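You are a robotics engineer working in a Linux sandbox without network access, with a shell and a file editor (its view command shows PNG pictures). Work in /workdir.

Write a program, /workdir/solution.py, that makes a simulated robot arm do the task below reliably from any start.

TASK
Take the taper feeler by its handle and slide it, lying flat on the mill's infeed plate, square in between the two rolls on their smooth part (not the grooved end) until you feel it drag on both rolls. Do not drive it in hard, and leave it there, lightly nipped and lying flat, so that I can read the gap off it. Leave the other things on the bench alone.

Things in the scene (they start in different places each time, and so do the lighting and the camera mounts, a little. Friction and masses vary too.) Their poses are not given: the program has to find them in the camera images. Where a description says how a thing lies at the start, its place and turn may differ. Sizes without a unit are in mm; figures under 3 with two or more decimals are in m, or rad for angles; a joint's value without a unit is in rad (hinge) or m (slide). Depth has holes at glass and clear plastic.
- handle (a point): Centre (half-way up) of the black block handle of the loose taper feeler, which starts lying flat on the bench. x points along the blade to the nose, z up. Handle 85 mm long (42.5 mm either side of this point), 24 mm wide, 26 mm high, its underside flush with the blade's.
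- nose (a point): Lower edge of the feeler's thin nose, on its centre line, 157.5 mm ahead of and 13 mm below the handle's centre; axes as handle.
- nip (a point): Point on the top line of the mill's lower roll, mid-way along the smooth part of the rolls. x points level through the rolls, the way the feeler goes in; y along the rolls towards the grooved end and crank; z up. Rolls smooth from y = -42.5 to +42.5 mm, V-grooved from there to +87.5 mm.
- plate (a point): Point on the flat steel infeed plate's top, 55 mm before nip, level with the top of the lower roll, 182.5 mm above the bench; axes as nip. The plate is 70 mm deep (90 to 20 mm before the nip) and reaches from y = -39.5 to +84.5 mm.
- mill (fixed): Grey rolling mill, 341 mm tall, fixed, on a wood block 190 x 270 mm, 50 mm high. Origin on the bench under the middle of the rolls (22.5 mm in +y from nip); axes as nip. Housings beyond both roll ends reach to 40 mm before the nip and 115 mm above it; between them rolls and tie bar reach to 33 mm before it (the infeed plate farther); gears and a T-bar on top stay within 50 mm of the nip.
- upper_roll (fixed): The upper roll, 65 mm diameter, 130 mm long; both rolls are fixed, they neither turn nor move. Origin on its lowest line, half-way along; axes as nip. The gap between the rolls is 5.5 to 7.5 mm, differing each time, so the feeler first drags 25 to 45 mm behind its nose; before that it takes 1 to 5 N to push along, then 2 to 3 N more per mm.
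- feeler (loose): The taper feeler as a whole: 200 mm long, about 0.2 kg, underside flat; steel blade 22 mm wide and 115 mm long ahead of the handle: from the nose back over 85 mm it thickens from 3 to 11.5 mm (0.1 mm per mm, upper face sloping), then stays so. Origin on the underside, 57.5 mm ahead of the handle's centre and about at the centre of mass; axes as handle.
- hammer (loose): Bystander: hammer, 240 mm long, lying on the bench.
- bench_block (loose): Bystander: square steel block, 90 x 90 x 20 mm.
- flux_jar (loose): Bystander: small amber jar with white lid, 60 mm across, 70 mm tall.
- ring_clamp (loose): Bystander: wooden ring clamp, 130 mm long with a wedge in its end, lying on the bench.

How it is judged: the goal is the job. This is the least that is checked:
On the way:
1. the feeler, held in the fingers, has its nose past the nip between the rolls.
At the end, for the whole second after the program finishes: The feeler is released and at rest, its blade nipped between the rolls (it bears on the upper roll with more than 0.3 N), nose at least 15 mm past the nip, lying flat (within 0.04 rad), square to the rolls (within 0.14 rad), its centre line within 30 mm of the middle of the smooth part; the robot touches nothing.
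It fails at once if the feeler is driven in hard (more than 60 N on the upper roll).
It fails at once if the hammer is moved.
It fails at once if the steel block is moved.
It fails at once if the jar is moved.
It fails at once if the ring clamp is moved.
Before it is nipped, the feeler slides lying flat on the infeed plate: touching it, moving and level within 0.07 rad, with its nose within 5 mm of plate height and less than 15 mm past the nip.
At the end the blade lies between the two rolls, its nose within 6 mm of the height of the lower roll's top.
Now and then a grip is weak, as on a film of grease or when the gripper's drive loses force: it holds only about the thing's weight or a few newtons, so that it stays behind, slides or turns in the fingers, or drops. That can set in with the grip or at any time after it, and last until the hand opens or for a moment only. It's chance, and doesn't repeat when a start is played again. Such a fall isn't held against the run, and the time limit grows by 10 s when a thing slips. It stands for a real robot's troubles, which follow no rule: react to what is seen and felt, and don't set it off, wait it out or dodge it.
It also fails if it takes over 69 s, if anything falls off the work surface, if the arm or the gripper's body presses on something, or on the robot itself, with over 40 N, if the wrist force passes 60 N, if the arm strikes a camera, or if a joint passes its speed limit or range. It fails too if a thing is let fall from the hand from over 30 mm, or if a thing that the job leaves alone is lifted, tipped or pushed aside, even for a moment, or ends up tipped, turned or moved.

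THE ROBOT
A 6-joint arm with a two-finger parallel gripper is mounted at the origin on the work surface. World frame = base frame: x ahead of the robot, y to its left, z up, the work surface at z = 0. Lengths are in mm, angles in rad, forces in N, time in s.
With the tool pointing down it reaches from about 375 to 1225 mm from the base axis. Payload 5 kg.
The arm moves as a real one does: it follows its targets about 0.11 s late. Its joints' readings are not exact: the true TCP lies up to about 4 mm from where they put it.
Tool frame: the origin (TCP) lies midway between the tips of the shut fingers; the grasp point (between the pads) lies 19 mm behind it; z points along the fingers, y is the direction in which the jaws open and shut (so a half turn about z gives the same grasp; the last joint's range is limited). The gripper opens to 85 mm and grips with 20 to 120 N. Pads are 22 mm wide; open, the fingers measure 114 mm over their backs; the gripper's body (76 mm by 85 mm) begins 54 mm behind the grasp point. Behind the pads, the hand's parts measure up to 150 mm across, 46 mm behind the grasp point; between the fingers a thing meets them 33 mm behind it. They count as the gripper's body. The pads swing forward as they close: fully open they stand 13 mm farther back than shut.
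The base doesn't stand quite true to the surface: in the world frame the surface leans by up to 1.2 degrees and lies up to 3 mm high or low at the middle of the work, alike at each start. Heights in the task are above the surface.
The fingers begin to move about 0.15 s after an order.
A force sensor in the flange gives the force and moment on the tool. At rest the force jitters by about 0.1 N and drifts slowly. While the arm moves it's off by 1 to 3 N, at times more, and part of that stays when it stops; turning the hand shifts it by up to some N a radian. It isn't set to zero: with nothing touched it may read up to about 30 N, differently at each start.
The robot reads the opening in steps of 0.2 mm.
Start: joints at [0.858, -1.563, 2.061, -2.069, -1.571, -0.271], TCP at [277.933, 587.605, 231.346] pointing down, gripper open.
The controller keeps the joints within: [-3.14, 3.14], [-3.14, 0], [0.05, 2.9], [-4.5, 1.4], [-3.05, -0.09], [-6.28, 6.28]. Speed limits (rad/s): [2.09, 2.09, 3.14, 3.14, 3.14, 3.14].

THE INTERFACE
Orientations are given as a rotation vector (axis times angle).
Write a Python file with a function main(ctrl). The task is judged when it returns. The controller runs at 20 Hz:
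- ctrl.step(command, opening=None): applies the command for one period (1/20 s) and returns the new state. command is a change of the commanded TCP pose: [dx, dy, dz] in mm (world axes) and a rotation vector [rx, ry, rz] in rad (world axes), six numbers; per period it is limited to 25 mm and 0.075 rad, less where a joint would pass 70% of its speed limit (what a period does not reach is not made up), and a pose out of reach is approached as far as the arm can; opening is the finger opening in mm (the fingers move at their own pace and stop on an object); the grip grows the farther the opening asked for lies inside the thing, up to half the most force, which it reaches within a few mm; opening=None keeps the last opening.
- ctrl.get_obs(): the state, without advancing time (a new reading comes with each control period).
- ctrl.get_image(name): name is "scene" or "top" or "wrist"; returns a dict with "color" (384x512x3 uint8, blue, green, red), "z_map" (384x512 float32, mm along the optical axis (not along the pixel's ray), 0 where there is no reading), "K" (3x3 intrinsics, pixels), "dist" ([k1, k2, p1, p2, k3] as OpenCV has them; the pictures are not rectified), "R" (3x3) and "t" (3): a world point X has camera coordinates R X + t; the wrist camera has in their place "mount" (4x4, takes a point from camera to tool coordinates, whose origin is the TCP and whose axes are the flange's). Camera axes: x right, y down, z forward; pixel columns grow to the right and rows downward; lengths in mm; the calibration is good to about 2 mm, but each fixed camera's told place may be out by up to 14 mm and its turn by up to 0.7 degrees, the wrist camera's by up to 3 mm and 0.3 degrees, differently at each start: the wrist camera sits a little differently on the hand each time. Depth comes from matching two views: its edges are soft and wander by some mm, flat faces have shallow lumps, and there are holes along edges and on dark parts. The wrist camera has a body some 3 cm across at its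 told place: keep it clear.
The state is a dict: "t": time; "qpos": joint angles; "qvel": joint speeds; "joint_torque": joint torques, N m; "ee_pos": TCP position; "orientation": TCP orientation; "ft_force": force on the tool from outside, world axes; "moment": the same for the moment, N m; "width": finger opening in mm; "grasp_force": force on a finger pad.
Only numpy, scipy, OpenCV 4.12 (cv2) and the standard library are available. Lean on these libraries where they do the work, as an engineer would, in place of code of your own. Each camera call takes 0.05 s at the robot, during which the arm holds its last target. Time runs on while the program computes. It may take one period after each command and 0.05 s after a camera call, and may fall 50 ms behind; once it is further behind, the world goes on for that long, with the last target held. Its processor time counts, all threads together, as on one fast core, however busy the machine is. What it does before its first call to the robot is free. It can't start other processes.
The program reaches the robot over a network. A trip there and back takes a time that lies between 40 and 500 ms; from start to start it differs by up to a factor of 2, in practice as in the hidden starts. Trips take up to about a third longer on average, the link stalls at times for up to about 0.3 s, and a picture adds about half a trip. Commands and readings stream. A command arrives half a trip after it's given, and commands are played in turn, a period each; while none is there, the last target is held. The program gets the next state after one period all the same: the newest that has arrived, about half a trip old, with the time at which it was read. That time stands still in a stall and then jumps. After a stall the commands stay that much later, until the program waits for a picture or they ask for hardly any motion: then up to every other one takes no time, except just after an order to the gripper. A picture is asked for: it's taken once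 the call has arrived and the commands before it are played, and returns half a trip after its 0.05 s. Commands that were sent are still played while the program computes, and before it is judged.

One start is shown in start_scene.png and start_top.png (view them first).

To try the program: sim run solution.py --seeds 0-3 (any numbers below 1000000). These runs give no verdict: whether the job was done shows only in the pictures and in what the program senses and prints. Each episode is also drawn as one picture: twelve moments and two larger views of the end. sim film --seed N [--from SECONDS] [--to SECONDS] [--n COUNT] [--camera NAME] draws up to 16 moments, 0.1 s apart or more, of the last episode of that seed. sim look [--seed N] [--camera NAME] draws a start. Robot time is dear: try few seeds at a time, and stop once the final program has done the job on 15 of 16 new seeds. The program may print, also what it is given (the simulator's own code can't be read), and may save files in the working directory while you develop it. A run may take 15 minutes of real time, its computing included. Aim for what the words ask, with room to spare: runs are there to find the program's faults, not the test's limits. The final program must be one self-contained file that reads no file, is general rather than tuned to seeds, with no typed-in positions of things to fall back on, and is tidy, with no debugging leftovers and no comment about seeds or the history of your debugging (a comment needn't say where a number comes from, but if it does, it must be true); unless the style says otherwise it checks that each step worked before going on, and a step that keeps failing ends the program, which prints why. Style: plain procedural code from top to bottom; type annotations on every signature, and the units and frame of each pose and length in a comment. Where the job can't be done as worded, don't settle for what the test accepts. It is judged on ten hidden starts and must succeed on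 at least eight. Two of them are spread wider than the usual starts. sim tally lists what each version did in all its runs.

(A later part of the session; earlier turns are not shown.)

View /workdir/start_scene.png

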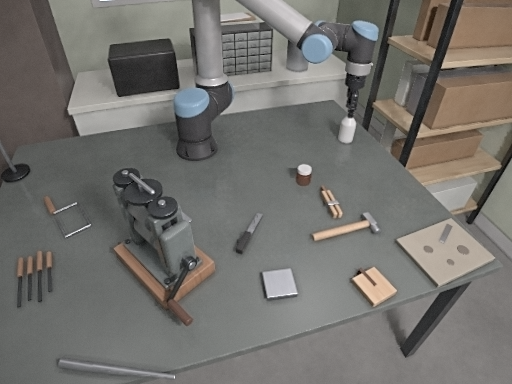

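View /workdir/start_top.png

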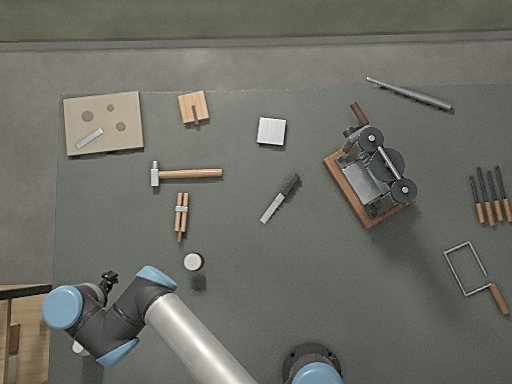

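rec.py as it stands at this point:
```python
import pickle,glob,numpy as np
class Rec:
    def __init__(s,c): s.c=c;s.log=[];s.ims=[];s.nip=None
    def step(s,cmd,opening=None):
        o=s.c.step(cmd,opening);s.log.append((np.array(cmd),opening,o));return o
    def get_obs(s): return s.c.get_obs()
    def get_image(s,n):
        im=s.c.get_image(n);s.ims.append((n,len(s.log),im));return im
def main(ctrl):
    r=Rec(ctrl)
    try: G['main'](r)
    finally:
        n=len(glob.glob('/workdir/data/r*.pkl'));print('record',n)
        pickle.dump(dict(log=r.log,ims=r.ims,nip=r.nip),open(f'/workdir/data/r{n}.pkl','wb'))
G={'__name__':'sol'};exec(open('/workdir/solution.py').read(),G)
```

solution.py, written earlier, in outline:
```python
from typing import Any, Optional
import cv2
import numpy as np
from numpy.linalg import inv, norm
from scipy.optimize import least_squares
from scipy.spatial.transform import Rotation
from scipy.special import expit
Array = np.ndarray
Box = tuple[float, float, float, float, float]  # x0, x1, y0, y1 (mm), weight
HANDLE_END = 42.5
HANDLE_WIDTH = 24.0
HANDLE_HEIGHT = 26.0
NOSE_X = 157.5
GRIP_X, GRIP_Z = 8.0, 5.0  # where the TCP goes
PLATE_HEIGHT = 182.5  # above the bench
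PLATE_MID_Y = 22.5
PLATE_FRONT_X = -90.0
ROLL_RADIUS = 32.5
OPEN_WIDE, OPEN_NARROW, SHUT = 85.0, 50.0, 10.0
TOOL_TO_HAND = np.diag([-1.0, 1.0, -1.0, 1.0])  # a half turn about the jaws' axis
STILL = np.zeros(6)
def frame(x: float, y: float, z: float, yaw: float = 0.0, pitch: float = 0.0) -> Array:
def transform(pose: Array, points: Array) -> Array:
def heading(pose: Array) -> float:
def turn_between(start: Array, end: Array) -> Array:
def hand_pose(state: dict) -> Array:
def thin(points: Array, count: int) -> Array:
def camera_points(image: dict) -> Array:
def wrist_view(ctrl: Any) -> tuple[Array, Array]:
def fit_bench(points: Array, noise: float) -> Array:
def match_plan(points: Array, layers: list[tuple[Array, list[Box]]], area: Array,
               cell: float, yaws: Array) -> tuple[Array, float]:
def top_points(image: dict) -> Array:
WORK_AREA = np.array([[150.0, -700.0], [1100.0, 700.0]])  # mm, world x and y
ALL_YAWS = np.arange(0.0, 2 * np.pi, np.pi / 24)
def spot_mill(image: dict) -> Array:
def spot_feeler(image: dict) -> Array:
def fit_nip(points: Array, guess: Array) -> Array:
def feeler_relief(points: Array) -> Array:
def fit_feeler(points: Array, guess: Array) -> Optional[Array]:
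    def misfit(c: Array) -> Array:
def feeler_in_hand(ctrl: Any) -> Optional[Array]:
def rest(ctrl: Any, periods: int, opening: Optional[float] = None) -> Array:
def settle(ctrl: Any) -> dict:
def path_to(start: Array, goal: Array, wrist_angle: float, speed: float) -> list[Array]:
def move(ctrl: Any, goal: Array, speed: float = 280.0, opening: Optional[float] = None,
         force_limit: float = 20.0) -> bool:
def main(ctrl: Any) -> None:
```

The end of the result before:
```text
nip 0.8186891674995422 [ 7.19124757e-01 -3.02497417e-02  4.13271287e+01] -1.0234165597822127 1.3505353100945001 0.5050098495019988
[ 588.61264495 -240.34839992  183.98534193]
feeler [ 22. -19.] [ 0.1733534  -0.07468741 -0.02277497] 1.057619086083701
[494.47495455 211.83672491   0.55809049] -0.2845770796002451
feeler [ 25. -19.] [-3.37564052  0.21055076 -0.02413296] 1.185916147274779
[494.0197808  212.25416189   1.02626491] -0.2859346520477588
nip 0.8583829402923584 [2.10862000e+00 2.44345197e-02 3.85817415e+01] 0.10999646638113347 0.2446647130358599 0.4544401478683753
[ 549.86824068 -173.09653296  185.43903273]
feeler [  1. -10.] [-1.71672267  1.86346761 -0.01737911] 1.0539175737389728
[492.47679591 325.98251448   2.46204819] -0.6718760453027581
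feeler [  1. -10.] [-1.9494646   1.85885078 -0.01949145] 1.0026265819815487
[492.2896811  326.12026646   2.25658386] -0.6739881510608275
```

```bash
cd /workdir; sim run rec.py --seeds 1; cat > show.py <<'E'
from solution import *
import pickle,sys
np.set_printoptions(precision=2,suppress=True,linewidth=170)
d=pickle.load(open(f'data/r{sys.argv[1]}.pkl','rb'));t0,t1,st=float(sys.argv[2]),float(sys.argv[3]),int(sys.argv[4])
nip=d['nip']
if nip is None:
    n,k,im=d['ims'][1];nip=fit_nip(transform(hand_pose(d['log'][k][2])@TOOL_TO_HAND@im['mount'],camera_points(im)),spot_mill(d['ims'][0][2]))
L=[l for l in d['log'] if t0<=l[2]['t']<=t1];z=L[0][2]
for c,op,o in L[::st]:
    print(f"{o['t']:.2f}",transform(inv(nip),o['ee_pos']),'F',(o['ft_force']-z['ft_force'])@nip[:3,:3],'M',(o['moment']-z['moment'])@nip[:3,:3],round(o['width'],1),round(o['grasp_force'],1),op)
E
```

```text
seed 1: ran (41.91 s, 0.31 s of it while the program computed)
  peaks (forces smoothed over 0.04 s; joint_speed as a share of its limit): {'wrist_N': 9.37, 'joint_speed': 0.55}
  printed:
    True
    nip 0.8350481390953064 [ 0.865 -0.026 41.292] -1.430206803331341 1.372423911877462 0.5143389018358526
    True
    feeler [ 22. -19.] [-0.525 -0.108 -0.018] 1.0869152478053299
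    True
    True
    True
    True
    True
    True
    touch 14.875
    record 0
seed 1 drawn, picture: /workdir/pics/film_11_1.png
1 run
```

```bash
cd /workdir; python3 show.py 0 7.5 11 3; echo; python3 show.py 0 14.9 42 4; cat > ims.py <<'E'
from solution import *
import pickle,sys
d=pickle.load(open(f'data/r{sys.argv[1]}.pkl','rb'));a=[]
for n,k,im in d['ims'][int(sys.argv[2]):][:8]:
    P=transform(TOOL_TO_HAND@im['mount'],camera_points(im)) if n=='wrist' else np.zeros((0,3))
    v=im['color'].copy();w=np.zeros((200,512,3),np.uint8)
    for p in P[abs(P[:,1])<7]: cv2.circle(w,(int(256+3*p[0]),int(160-3*p[2])),0,(255,255,255))
    cv2.putText(v,f"{d['log'][min(k,len(d['log'])-1)][2]['t']:.1f}",(5,20),0,.7,(0,255,255));a.append(np.vstack([v,w]))
while len(a)<8:a.append(a[0]*0)
cv2.imwrite('m.png',np.vstack([np.hstack(a[:4]),np.hstack(a[4:8])]))
E
python3 ims.py 0 3
```

View /workdir/m.png

View /workdir/pics/film_11_1.png

```text
7.51 [-393.11  236.65 -141.73] F [0. 0. 0.] M [0. 0. 0.] 50.0 0.0 None
7.66 [-393.11  236.67 -151.95] F [ 0.07 -0.42 -0.59] M [-0.01 -0.    0.  ] 50.0 0.0 None
7.81 [-393.17  236.65 -164.74] F [-0.56  0.56 -0.51] M [-0.01  0.01  0.01] 50.0 0.0 None
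7.96 [-393.23  236.59 -174.52] F [ 0.39  1.07 -1.1 ] M [-0.01 -0.    0.01] 50.0 0.0 None
8.11 [-393.24  236.58 -177.74] F [-0.18  0.6  -0.86] M [-0.01  0.01 -0.  ] 50.0 0.0 None
8.26 [-393.19  236.66 -177.91] F [-0.23  0.6  -0.65] M [-0.01  0.01  0.  ] 50.0 0.0 None
8.41 [-393.18  236.68 -177.9 ] F [-0.39  0.67 -0.61] M [-0.01  0.01 -0.  ] 50.0 0.0 10.0
8.56 [-393.18  236.68 -177.9 ] F [-0.1   0.48 -0.74] M [-0.    0.01 -0.01] 46.4 0.0 10.0
8.71 [-393.18  236.7  -177.89] F [-0.35  0.63 -0.6 ] M [-0.05 -0.01  0.01] 24.2 0.4 10.0
8.86 [-393.    236.93 -177.68] F [-0.34  1.15  2.52] M [ 0.1   0.03 -0.  ] 22.9 59.6 10.0
9.01 [-392.99  236.93 -177.68] F [-0.34  1.17  2.7 ] M [0.1  0.02 0.  ] 22.9 59.6 10.0
9.16 [-393.    236.93 -177.68] F [-0.26  1.28  2.7 ] M [0.11 0.02 0.  ] 22.9 59.6 10.0
9.53 [-393.    236.93 -177.68] F [-0.3   1.14  2.6 ] M [0.1  0.03 0.  ] 22.9 59.5 None
9.68 [-392.99  236.94 -177.67] F [-0.26  1.44  2.27] M [ 0.15 -0.01 -0.01] 22.9 59.5 None
9.83 [-393.36  236.41 -175.42] F [ 0.06  0.42 -3.8 ] M [-0.05  0.08  0.01] 22.9 58.9 None
9.98 [-393.41  236.29 -164.86] F [-0.34  0.79 -4.22] M [-0.05  0.06  0.01] 22.9 58.9 None
10.13 [-393.37  236.32 -152.89] F [ 0.45  0.75 -2.46] M [-0.05  0.07  0.01] 22.9 58.9 None
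10.28 [-393.39  236.3  -148.5 ] F [ 0.34  0.56 -3.52] M [-0.04  0.06  0.01] 22.9 58.9 None
10.43 [-393.46  236.18 -148.25] F [ 0.02  0.57 -3.31] M [-0.05  0.06  0.01] 22.9 58.9 None
10.80 [-393.48  236.15 -148.27] F [ 0.01  0.55 -3.52] M [-0.05  0.06  0.01] 22.9 58.9 None
10.95 [-393.56  236.01 -146.83] F [-0.34  0.91 -4.32] M [-0.05  0.07  0.  ] 22.9 58.9 None

14.93 [-209.51   -0.     12.  ] F [0. 0. 0.] M [0. 0. 0.] 22.9 58.8 None
15.12 [-209.51    0.     12.  ] F [-0.06 -0.01  0.04] M [-0. -0. -0.] 22.9 58.8 None
15.32 [-209.51    0.01   12.01] F [ 0.01  0.08 -0.05] M [ 0.01 -0.    0.  ] 22.9 58.8 None
15.53 [-209.5     0.01   11.7 ] F [-0.04 -0.   -0.08] M [ 0.01 -0.    0.  ] 22.9 58.8 None
15.72 [-209.5     0.01   11.22] F [ 0.08 -0.29 -0.25] M [-0.01  0.    0.  ] 22.9 58.8 None
15.93 [-209.51    0.01   10.74] F [-0.49 -0.24 -0.43] M [-0.01 -0.    0.01] 22.9 58.8 None
16.12 [-209.5     0.01   10.25] F [-0.11 -0.65 -0.1 ] M [-0.   -0.    0.01] 22.9 58.8 None
16.32 [-209.51    0.01    9.77] F [-0.11 -0.24  0.11] M [-0.    0.    0.01] 22.9 58.8 None
16.52 [-209.5    0.     9.3] F [-0.06 -0.43 -0.14] M [ 0.   -0.    0.01] 22.9 58.8 None
16.73 [-209.51    0.      8.82] F [-0.32 -0.48  0.35] M [0.   0.01 0.01] 22.9 58.8 None
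16.93 [-209.51    0.01    8.34] F [-0.05 -0.36  0.17] M [0.   0.   0.01] 22.9 58.8 None
17.12 [-209.51    0.01    7.86] F [-0.26 -0.29  0.37] M [0.   0.01 0.02] 22.9 58.8 None
17.32 [-209.51    0.01    7.38] F [-0.12 -0.25  0.02] M [0.   0.   0.01] 22.9 58.8 None
17.52 [-209.51    0.01    6.9 ] F [ 0.29 -0.02  0.32] M [0. 0. 0.] 22.9 58.8 None
17.73 [-209.51    0.01    6.42] F [-0.29  0.29  0.12] M [ 0.  0. -0.] 22.9 58.8 None
17.93 [-209.51    0.01    5.94] F [-0.12  0.17  0.35] M [0.   0.01 0.  ] 22.9 58.8 None
18.12 [-209.51    0.01    5.46] F [ 0.1  -0.03  0.47] M [ 0.01 -0.    0.  ] 22.9 58.8 None
18.32 [-209.44    0.02    5.04] F [ 0.18 -0.26  1.44] M [-0.01 -0.08 -0.01] 22.9 58.9 None
18.52 [-209.37    0.04    4.65] F [-0.25 -0.33  2.43] M [-0.   -0.17  0.  ] 22.9 59.0 None
18.73 [-209.34    0.04    4.52] F [-0.16 -0.37  2.33] M [-0.01 -0.19 -0.  ] 22.9 59.0 None
19.14 [-209.34    0.05    4.52] F [ 0.08 -0.27  2.51] M [-0.01 -0.18 -0.  ] 22.9 59.0 None
19.34 [-209.17    0.05    4.52] F [-0.31 -0.19  2.24] M [ 0.   -0.15  0.  ] 22.9 59.0 None
19.54 [-206.63    0.05    4.53] F [ 0.18 -0.67  1.74] M [-0.   -0.19  0.  ] 22.9 59.0 None
19.74 [-203.64    0.05    4.52] F [-0.24 -0.73  1.76] M [ 0.   -0.19  0.01] 22.9 59.0 None
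19.94 [-200.64    0.05    4.52] F [-0.14 -0.11  1.78] M [ 0.   -0.17 -0.  ] 22.9 59.0 None
20.14 [-197.64    0.04    4.52] F [-0.75  0.    1.78] M [-0.   -0.19  0.  ] 22.9 59.0 None
20.34 [-194.65    0.05    4.51] F [-0.51  0.2   1.29] M [ 0.   -0.19 -0.  ] 22.9 59.0 None
20.54 [-191.65    0.05    4.51] F [0.05 0.32 2.23] M [ 0.01 -0.17 -0.01] 22.9 59.0 None
20.74 [-188.65    0.05    4.51] F [-0.29 -0.56  2.12] M [ 0.   -0.17  0.01] 22.9 59.0 None
20.94 [-185.65    0.05    4.51] F [-0.5  -0.02  1.4 ] M [ 0.   -0.17  0.  ] 22.9 59.0 None
21.14 [-182.66    0.04    4.5 ] F [-0.04 -0.21  0.97] M [ 0.   -0.18  0.  ] 22.9 59.0 None
21.34 [-179.66    0.04    4.5 ] F [-0.56  0.03  1.51] M [ 0.   -0.17 -0.  ] 22.9 59.0 None
21.54 [-176.66    0.04    4.49] F [-0.4   0.32  1.63] M [ 0.01 -0.17 -0.01] 22.9 59.0 None
21.74 [-173.66    0.04    4.49] F [-0.48 -0.27  1.59] M [ 0.   -0.16 -0.01] 22.9 59.0 None
21.94 [-170.66    0.04    4.49] F [-0.32 -0.4   1.28] M [ 0.   -0.16  0.02] 22.9 59.0 None
22.14 [-167.67    0.04    4.49] F [-0.41  0.33  1.1 ] M [ 0.   -0.16  0.  ] 22.9 59.0 None
22.34 [-164.67    0.04    4.49] F [-0.37  0.02  1.73] M [-0.   -0.15  0.  ] 22.9 59.0 None
22.54 [-161.67    0.04    4.48] F [-0.47  0.19  1.74] M [ 0.01 -0.14  0.  ] 22.9 59.0 None
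22.74 [-158.68    0.04    4.48] F [0.04 0.06 1.25] M [ 0.   -0.13 -0.01] 22.9 59.0 None
22.94 [-155.68    0.04    4.47] F [-0.58  0.66  1.81] M [ 0.01 -0.12 -0.  ] 22.9 59.0 None
23.14 [-152.69    0.04    4.46] F [-0.4   0.1   1.36] M [ 0.   -0.12 -0.  ] 22.9 59.0 None
23.34 [-149.7     0.03    4.45] F [-0.64 -0.48  1.19] M [ 0.01 -0.09  0.  ] 22.9 59.0 None
23.54 [-146.69    0.04    4.46] F [-0.62  0.4   1.17] M [ 0.   -0.14 -0.  ] 22.9 59.0 None
23.74 [-143.69    0.04    4.46] F [-0.14 -0.22  1.09] M [ 0.   -0.13 -0.  ] 22.9 59.0 None
23.94 [-140.69    0.04    4.46] F [-0.02  0.6   0.86] M [ 0.   -0.13 -0.  ] 22.9 59.0 None
24.14 [-137.7     0.04    4.46] F [-0.79 -0.17  1.11] M [-0.   -0.11  0.  ] 22.9 59.0 None
24.34 [-134.86    0.03    4.46] F [ 0.25 -0.22  1.19] M [ 0.   -0.14  0.01] 22.9 59.0 None
24.54 [-134.41    0.03    4.44] F [-0.47  0.    0.88] M [-0.01 -0.11  0.01] 22.9 59.0 None
24.97 [-134.4     0.03    4.44] F [-0.6   0.01  0.97] M [-0.01 -0.12  0.  ] 22.9 59.0 None
25.17 [-134.4     0.03    4.45] F [-0.6  -0.07  0.99] M [-0.  -0.1  0. ] 22.9 59.0 None
25.37 [-134.24    0.03    4.45] F [-0.58 -0.04  0.77] M [ 0.01 -0.11  0.  ] 22.9 59.0 None
25.57 [-133.49    0.03    4.44] F [-0.45  0.08  0.82] M [ 0.   -0.11 -0.  ] 22.9 59.0 None
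25.77 [-132.69    0.03    4.44] F [-0.35  0.45  1.  ] M [-0.01 -0.1  -0.  ] 22.9 59.0 None
25.97 [-131.89    0.03    4.44] F [-0.24  0.54  1.  ] M [ 0.   -0.1  -0.01] 22.9 59.0 None
26.17 [-131.09    0.03    4.44] F [-0.39 -0.06  0.74] M [ 0.   -0.1   0.01] 22.9 59.0 None
26.37 [-130.29    0.03    4.44] F [-0.23  0.25  0.68] M [-0.  -0.1 -0. ] 22.9 59.0 None
26.57 [-129.49    0.03    4.43] F [-0.01  0.1   0.48] M [ 0.   -0.09  0.  ] 22.9 59.0 None
26.77 [-128.7     0.03    4.43] F [ 0.13 -0.26  1.22] M [ 0.   -0.09  0.01] 22.9 59.0 None
26.97 [-127.9     0.03    4.43] F [-0.16 -0.26  0.64] M [-0.   -0.09  0.01] 22.9 59.0 None
27.17 [-127.1     0.03    4.43] F [ 0.17 -0.22  0.86] M [-0.   -0.09  0.  ] 22.9 59.0 None
27.37 [-126.3     0.03    4.43] F [-0.12 -0.15  0.61] M [ 0.   -0.09  0.  ] 22.9 59.0 None
27.57 [-125.5     0.03    4.42] F [-0.35 -0.3   0.52] M [ 0.   -0.08  0.01] 22.9 59.0 None
27.77 [-124.7     0.03    4.42] F [-0.38 -0.08  0.98] M [ 0.01 -0.08  0.01] 22.9 59.0 None
27.97 [-123.91    0.03    4.42] F [-0.48  0.31  0.71] M [ 0.01 -0.08 -0.01] 22.9 59.0 None
28.17 [-123.11    0.03    4.42] F [-0.12  0.4   0.7 ] M [-0.   -0.07  0.  ] 22.9 59.0 None
28.37 [-122.31    0.03    4.42] F [0.53 0.28 0.6 ] M [ 0.01 -0.08 -0.  ] 22.9 59.0 None
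28.57 [-121.51    0.03    4.41] F [ 0.33 -0.18  0.57] M [ 0.01 -0.08 -0.  ] 22.9 59.0 None
28.77 [-120.71    0.03    4.41] F [0.18 0.24 0.6 ] M [ 0.   -0.08 -0.  ] 22.9 59.0 None
28.97 [-119.91    0.03    4.41] F [0.02 0.28 0.15] M [ 0.   -0.08 -0.01] 22.9 59.0 None
29.17 [-119.12    0.03    4.41] F [-0.32  0.84  0.45] M [ 0.01 -0.07 -0.01] 22.9 59.0 None
29.37 [-118.32    0.03    4.4 ] F [-0.62  0.3   0.57] M [ 0.01 -0.06  0.  ] 22.9 59.0 None
29.57 [-117.52    0.02    4.4 ] F [-0.02  0.46  0.81] M [-0.   -0.06 -0.  ] 22.9 59.0 None
29.77 [-116.72    0.03    4.4 ] F [-0.27 -0.17  0.51] M [ 0.   -0.06  0.  ] 22.9 59.0 None
29.97 [-115.92    0.02    4.4 ] F [-0.17  0.2   0.74] M [ 0.   -0.06  0.  ] 22.9 59.0 None
30.17 [-115.13    0.02    4.39] F [-0.3  -0.14  0.61] M [-0.   -0.05 -0.  ] 22.9 59.0 None
30.37 [-114.33    0.02    4.39] F [-0.33  0.31  0.62] M [-0.   -0.05  0.  ] 22.9 59.0 None
30.57 [-113.53    0.02    4.39] F [-0.27  0.53  0.37] M [ 0.   -0.05 -0.01] 22.9 59.0 None
30.77 [-112.73    0.02    4.39] F [-0.78  0.36  0.12] M [ 0.01 -0.05 -0.01] 22.9 59.0 None
30.97 [-111.94    0.02    4.38] F [0.05 0.43 0.38] M [ 0.   -0.05 -0.01] 22.9 59.0 None
31.17 [-111.14    0.02    4.38] F [-0.26  0.08  0.4 ] M [ 0.   -0.04 -0.  ] 22.9 59.0 None
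31.37 [-110.41    0.02    4.34] F [-1.5   0.01  0.83] M [-0.    0.31  0.01] 22.9 59.0 None
31.57 [-109.78    0.02    4.22] F [-4.02 -0.46  1.49] M [-0.02  0.98  0.01] 22.9 59.0 None
31.77 [-109.19    0.02    4.1 ] F [-7.16 -0.42  2.08] M [-0.03  1.76  0.  ] 22.9 59.1 None
31.97 [-108.9     0.03    4.  ] F [-9.78 -0.43  3.11] M [-0.04  2.29  0.  ] 22.9 59.2 None
32.17 [-108.89    0.03    4.  ] F [-9.62 -0.33  3.17] M [-0.05  2.23  0.01] 22.9 59.2 None
32.37 [-108.88    0.03    4.  ] F [-9.43 -0.42  2.74] M [-0.05  2.22  0.  ] 22.9 59.2 None
32.57 [-108.89    0.03    4.  ] F [-9.47 -0.49  3.  ] M [-0.05  2.23  0.01] 22.9 59.2 None
32.99 [-108.89    0.03    4.  ] F [-9.68 -0.46  3.04] M [-0.05  2.23  0.  ] 22.9 59.2 50.0
33.19 [-108.89    0.03    4.  ] F [-9.5  -0.5   2.94] M [-0.06  2.24  0.01] 22.9 59.2 50.0
33.39 [-108.17    0.04    4.49] F [-0.03 -0.23  1.78] M [ 0.   -0.07  0.01] 48.4 0.0 50.0
33.59 [-108.16    0.04    4.49] F [-0.19 -0.22  1.62] M [-0.   -0.08  0.02] 50.0 0.0 50.0
33.79 [-108.16    0.04    4.49] F [-0.05 -0.15  1.61] M [ 0.   -0.08  0.  ] 50.0 0.0 50.0
34.22 [-108.16    0.04    4.49] F [-0.09 -0.37  1.57] M [ 0.01 -0.09 -0.  ] 50.0 0.0 None
34.42 [-108.16    0.04    4.49] F [-0.19 -0.28  1.67] M [ 0.01 -0.09  0.  ] 50.0 0.0 None
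34.62 [-108.16    0.04    4.49] F [-0.29 -0.2   1.84] M [ 0.   -0.09  0.  ] 50.0 0.0 None
34.82 [-108.16    0.04    4.49] F [ 0.01 -0.3   1.56] M [ 0.   -0.09  0.01] 50.0 0.0 None
35.02 [-108.16    0.04    4.49] F [ 0.01 -0.14  1.69] M [ 0.   -0.08  0.01] 50.0 0.0 None
35.22 [-108.16    0.04    4.49] F [-0.11 -0.36  1.63] M [ 0.   -0.08  0.01] 50.0 0.0 None
35.42 [-108.16    0.04    4.49] F [-0.25 -0.38  1.77] M [ 0.   -0.09  0.01] 50.0 0.0 None
35.62 [-108.16    0.04    4.49] F [-0.22 -0.17  1.73] M [-0.   -0.09 -0.  ] 50.0 0.0 None
35.82 [-108.16    0.04    4.49] F [-0.12 -0.49  1.61] M [ 0.   -0.08  0.01] 50.0 0.0 None
36.02 [-108.16    0.04    4.49] F [-0.13 -0.2   1.77] M [-0.   -0.09  0.01] 50.0 0.0 None
36.22 [-108.16    0.04    4.49] F [-0.21 -0.32  1.7 ] M [ 0.   -0.08  0.01] 50.0 0.0 None
36.64 [-108.16    0.04    4.49] F [-0.03 -0.26  1.58] M [-0.01 -0.09  0.01] 50.0 0.0 10.0
36.84 [-108.16    0.04    4.49] F [-0.14 -0.27  1.64] M [ 0.   -0.1   0.01] 39.3 0.0 10.0
37.04 [-108.15    0.11    4.62] F [-2.89  0.02  5.52] M [0.12 0.68 0.11] 22.9 60.2 10.0
37.24 [-108.15    0.11    4.62] F [-2.8   0.14  5.58] M [0.11 0.65 0.11] 22.9 60.2 10.0
37.44 [-108.15    0.11    4.62] F [-2.97  0.14  5.45] M [0.1  0.65 0.11] 22.9 60.2 10.0
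37.64 [-108.15    0.11    4.62] F [-2.65  0.21  5.44] M [0.11 0.65 0.12] 22.9 60.2 None
37.84 [-108.28    0.15    4.72] F [4.37 1.38 0.53] M [ 0.45 -1.26  0.16] 22.9 59.6 None
38.04 [-108.93    0.08    4.64] F [1.93 0.35 1.28] M [ 0.14 -0.73  0.03] 22.9 59.6 None
38.24 [-109.64    0.05    4.57] F [1.   0.3  1.65] M [ 0.01 -0.32 -0.01] 22.9 59.6 None
38.44 [-110.27    0.05    4.56] F [1.13 0.15 1.85] M [ 0.02 -0.29 -0.  ] 22.9 59.6 None
38.64 [-110.87    0.05    4.56] F [1.13 0.31 1.94] M [ 0.01 -0.29 -0.01] 22.9 59.6 None
38.84 [-111.46    0.05    4.56] F [1.14 0.07 2.14] M [ 0.01 -0.29 -0.01] 22.9 59.6 None
39.04 [-112.06    0.05    4.57] F [1.13 0.57 2.37] M [ 0.01 -0.3  -0.  ] 22.9 59.6 None
39.24 [-112.66    0.05    4.57] F [0.62 0.25 2.39] M [ 0.01 -0.28 -0.01] 22.9 59.6 None
39.44 [-113.26    0.05    4.57] F [0.77 0.03 2.18] M [ 0.02 -0.29 -0.  ] 22.9 59.6 None
39.64 [-113.85    0.05    4.58] F [0.99 0.2  2.45] M [ 0.02 -0.29 -0.  ] 22.9 59.7 50.0
39.84 [-114.15    0.04    4.5 ] F [0.2  0.18 1.68] M [ 0.01 -0.09 -0.  ] 33.5 0.0 50.0
40.04 [-114.16    0.04    4.49] F [ 0.39 -0.08  1.57] M [ 0.   -0.1   0.01] 50.0 0.0 50.0
40.24 [-114.16    0.04    4.49] F [ 0.39 -0.03  1.51] M [ 0.01 -0.08  0.  ] 50.0 0.0 50.0
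40.44 [-114.16    0.04    4.49] F [ 0.05 -0.11  1.68] M [-0.01 -0.09  0.01] 50.0 0.0 50.0
```

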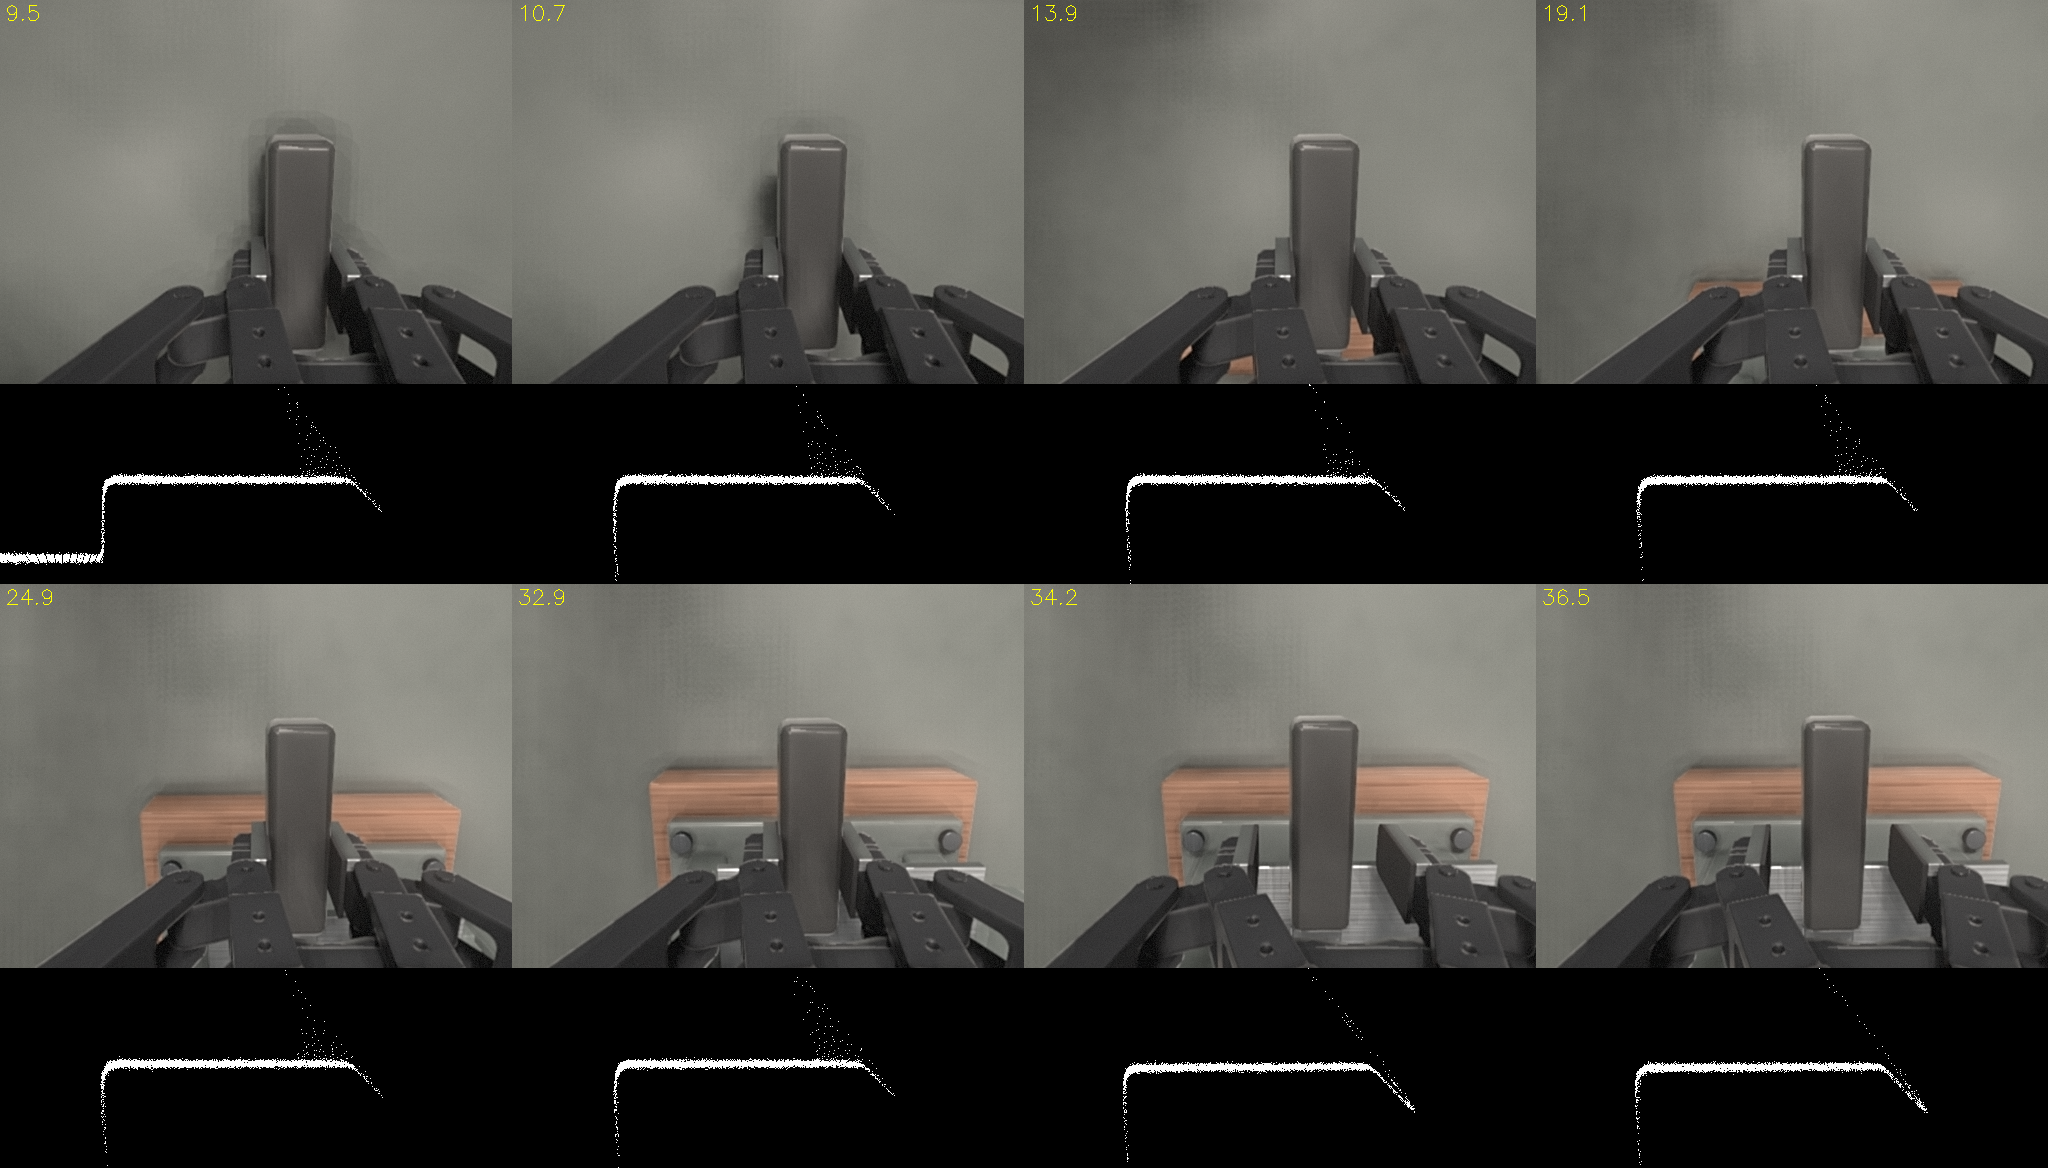

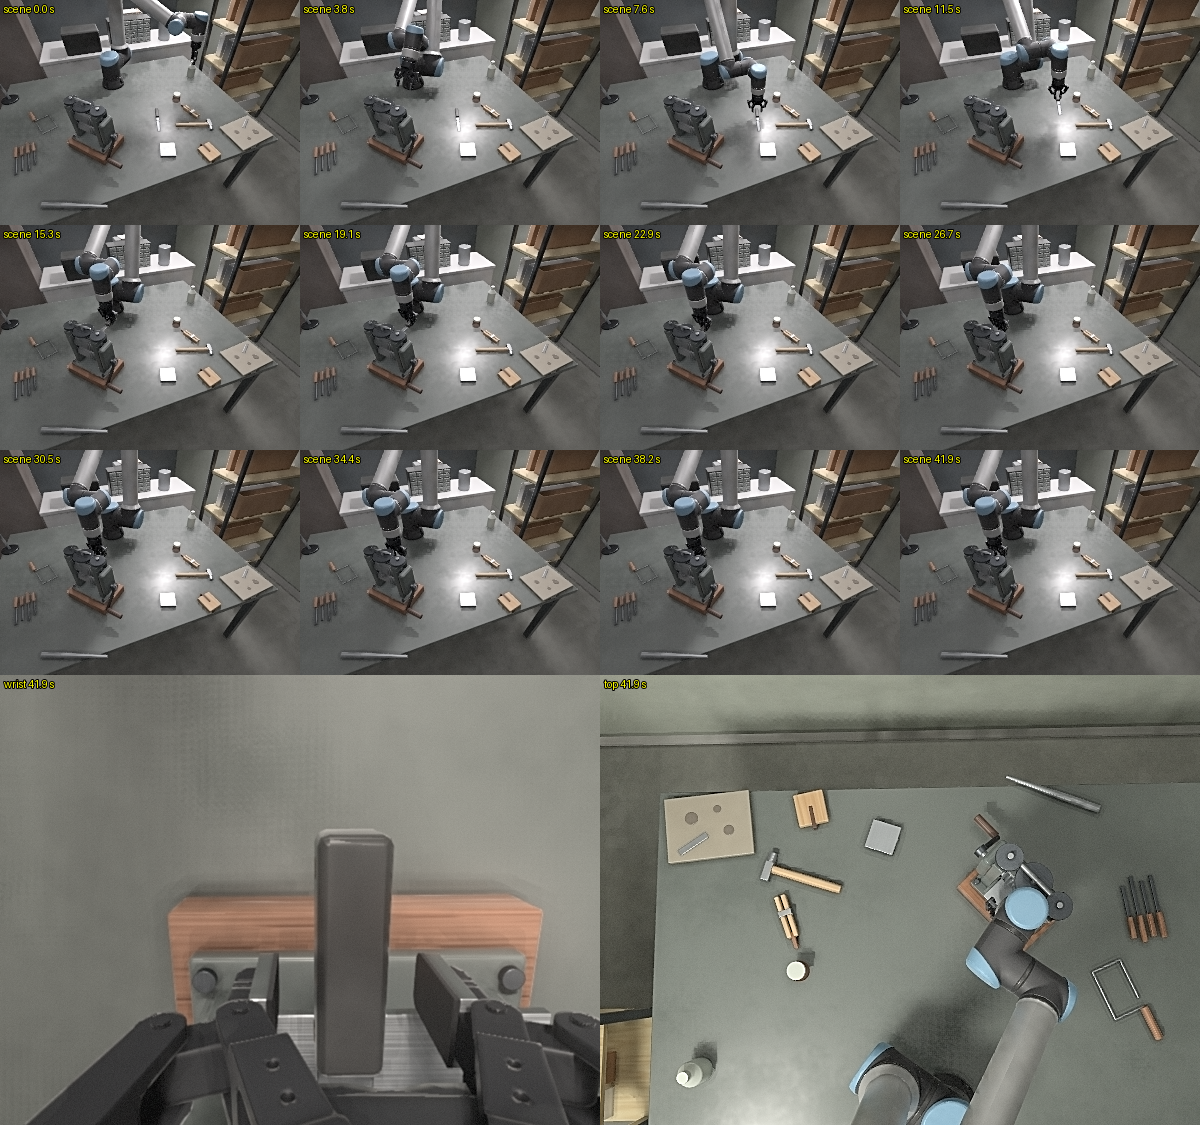

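```bash
cd /workdir; rm -f pics/look_*; for s in $(seq 100 123); do sim look --seed $s --camera top; done | awk '{print $2}' > l.txt; python3 -c "
import cv2,numpy as np
im=[cv2.imread(l.strip())[60:320,130:460] for l in open('l.txt')]
cv2.imwrite('m.png',np.vstack([np.hstack(im[i:i+6]) for i in range(0,24,6)]))"
cat > t2.py <<'E'
from solution import *
import pickle
def clear(nip,f):
    p=transform(f,np.array([GRIP_X,0,0]));r=np.hypot(*p[:2]);a=np.arctan2(p[1],p[0])-np.arcsin(174/r)
    q=transform(inv(nip)@frame(0,0,0,a),np.array([np.sqrt(r*r-174**2)-120,39,0]))
    return np.hypot(q[0],max(abs(q[1]-22.5)-90,0))-45-50
for i in range(8):
    d=pickle.load(open(f'data/g{i}.pkl','rb'));n=spot_mill(d['top']);f=spot_feeler(d['top']);print(round(clear(n,f)))
rng=np.random.default_rng(0);c=[]
for i in range(5000):
    n=frame(rng.uniform(490,720),rng.uniform(-200,0),0,rng.uniform(4.8,5.55))@frame(0,-22.5,0)
    f=frame(rng.uniform(450,600),rng.uniform(100,310),0,rng.uniform(0,6.28))@frame(-57.5,0,0)
    e=transform(inv(n)@f,np.array([[-42,0,0],[57,0,0],[157,0,0]]))
    if np.hypot(np.maximum(abs(e[:,0])-95,0),np.maximum(abs(e[:,1]-22)-135,0)).min()<50:continue
    c.append(clear(n,f))
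c=np.array(c);print(len(c),(c<0).mean(),(c<-20).mean())
E
python3 t2.py
```

View /workdir/m.png

```text
97
251
264
132
81
99
81
63
4374 0.006858710562414266 0.002286236854138089
```

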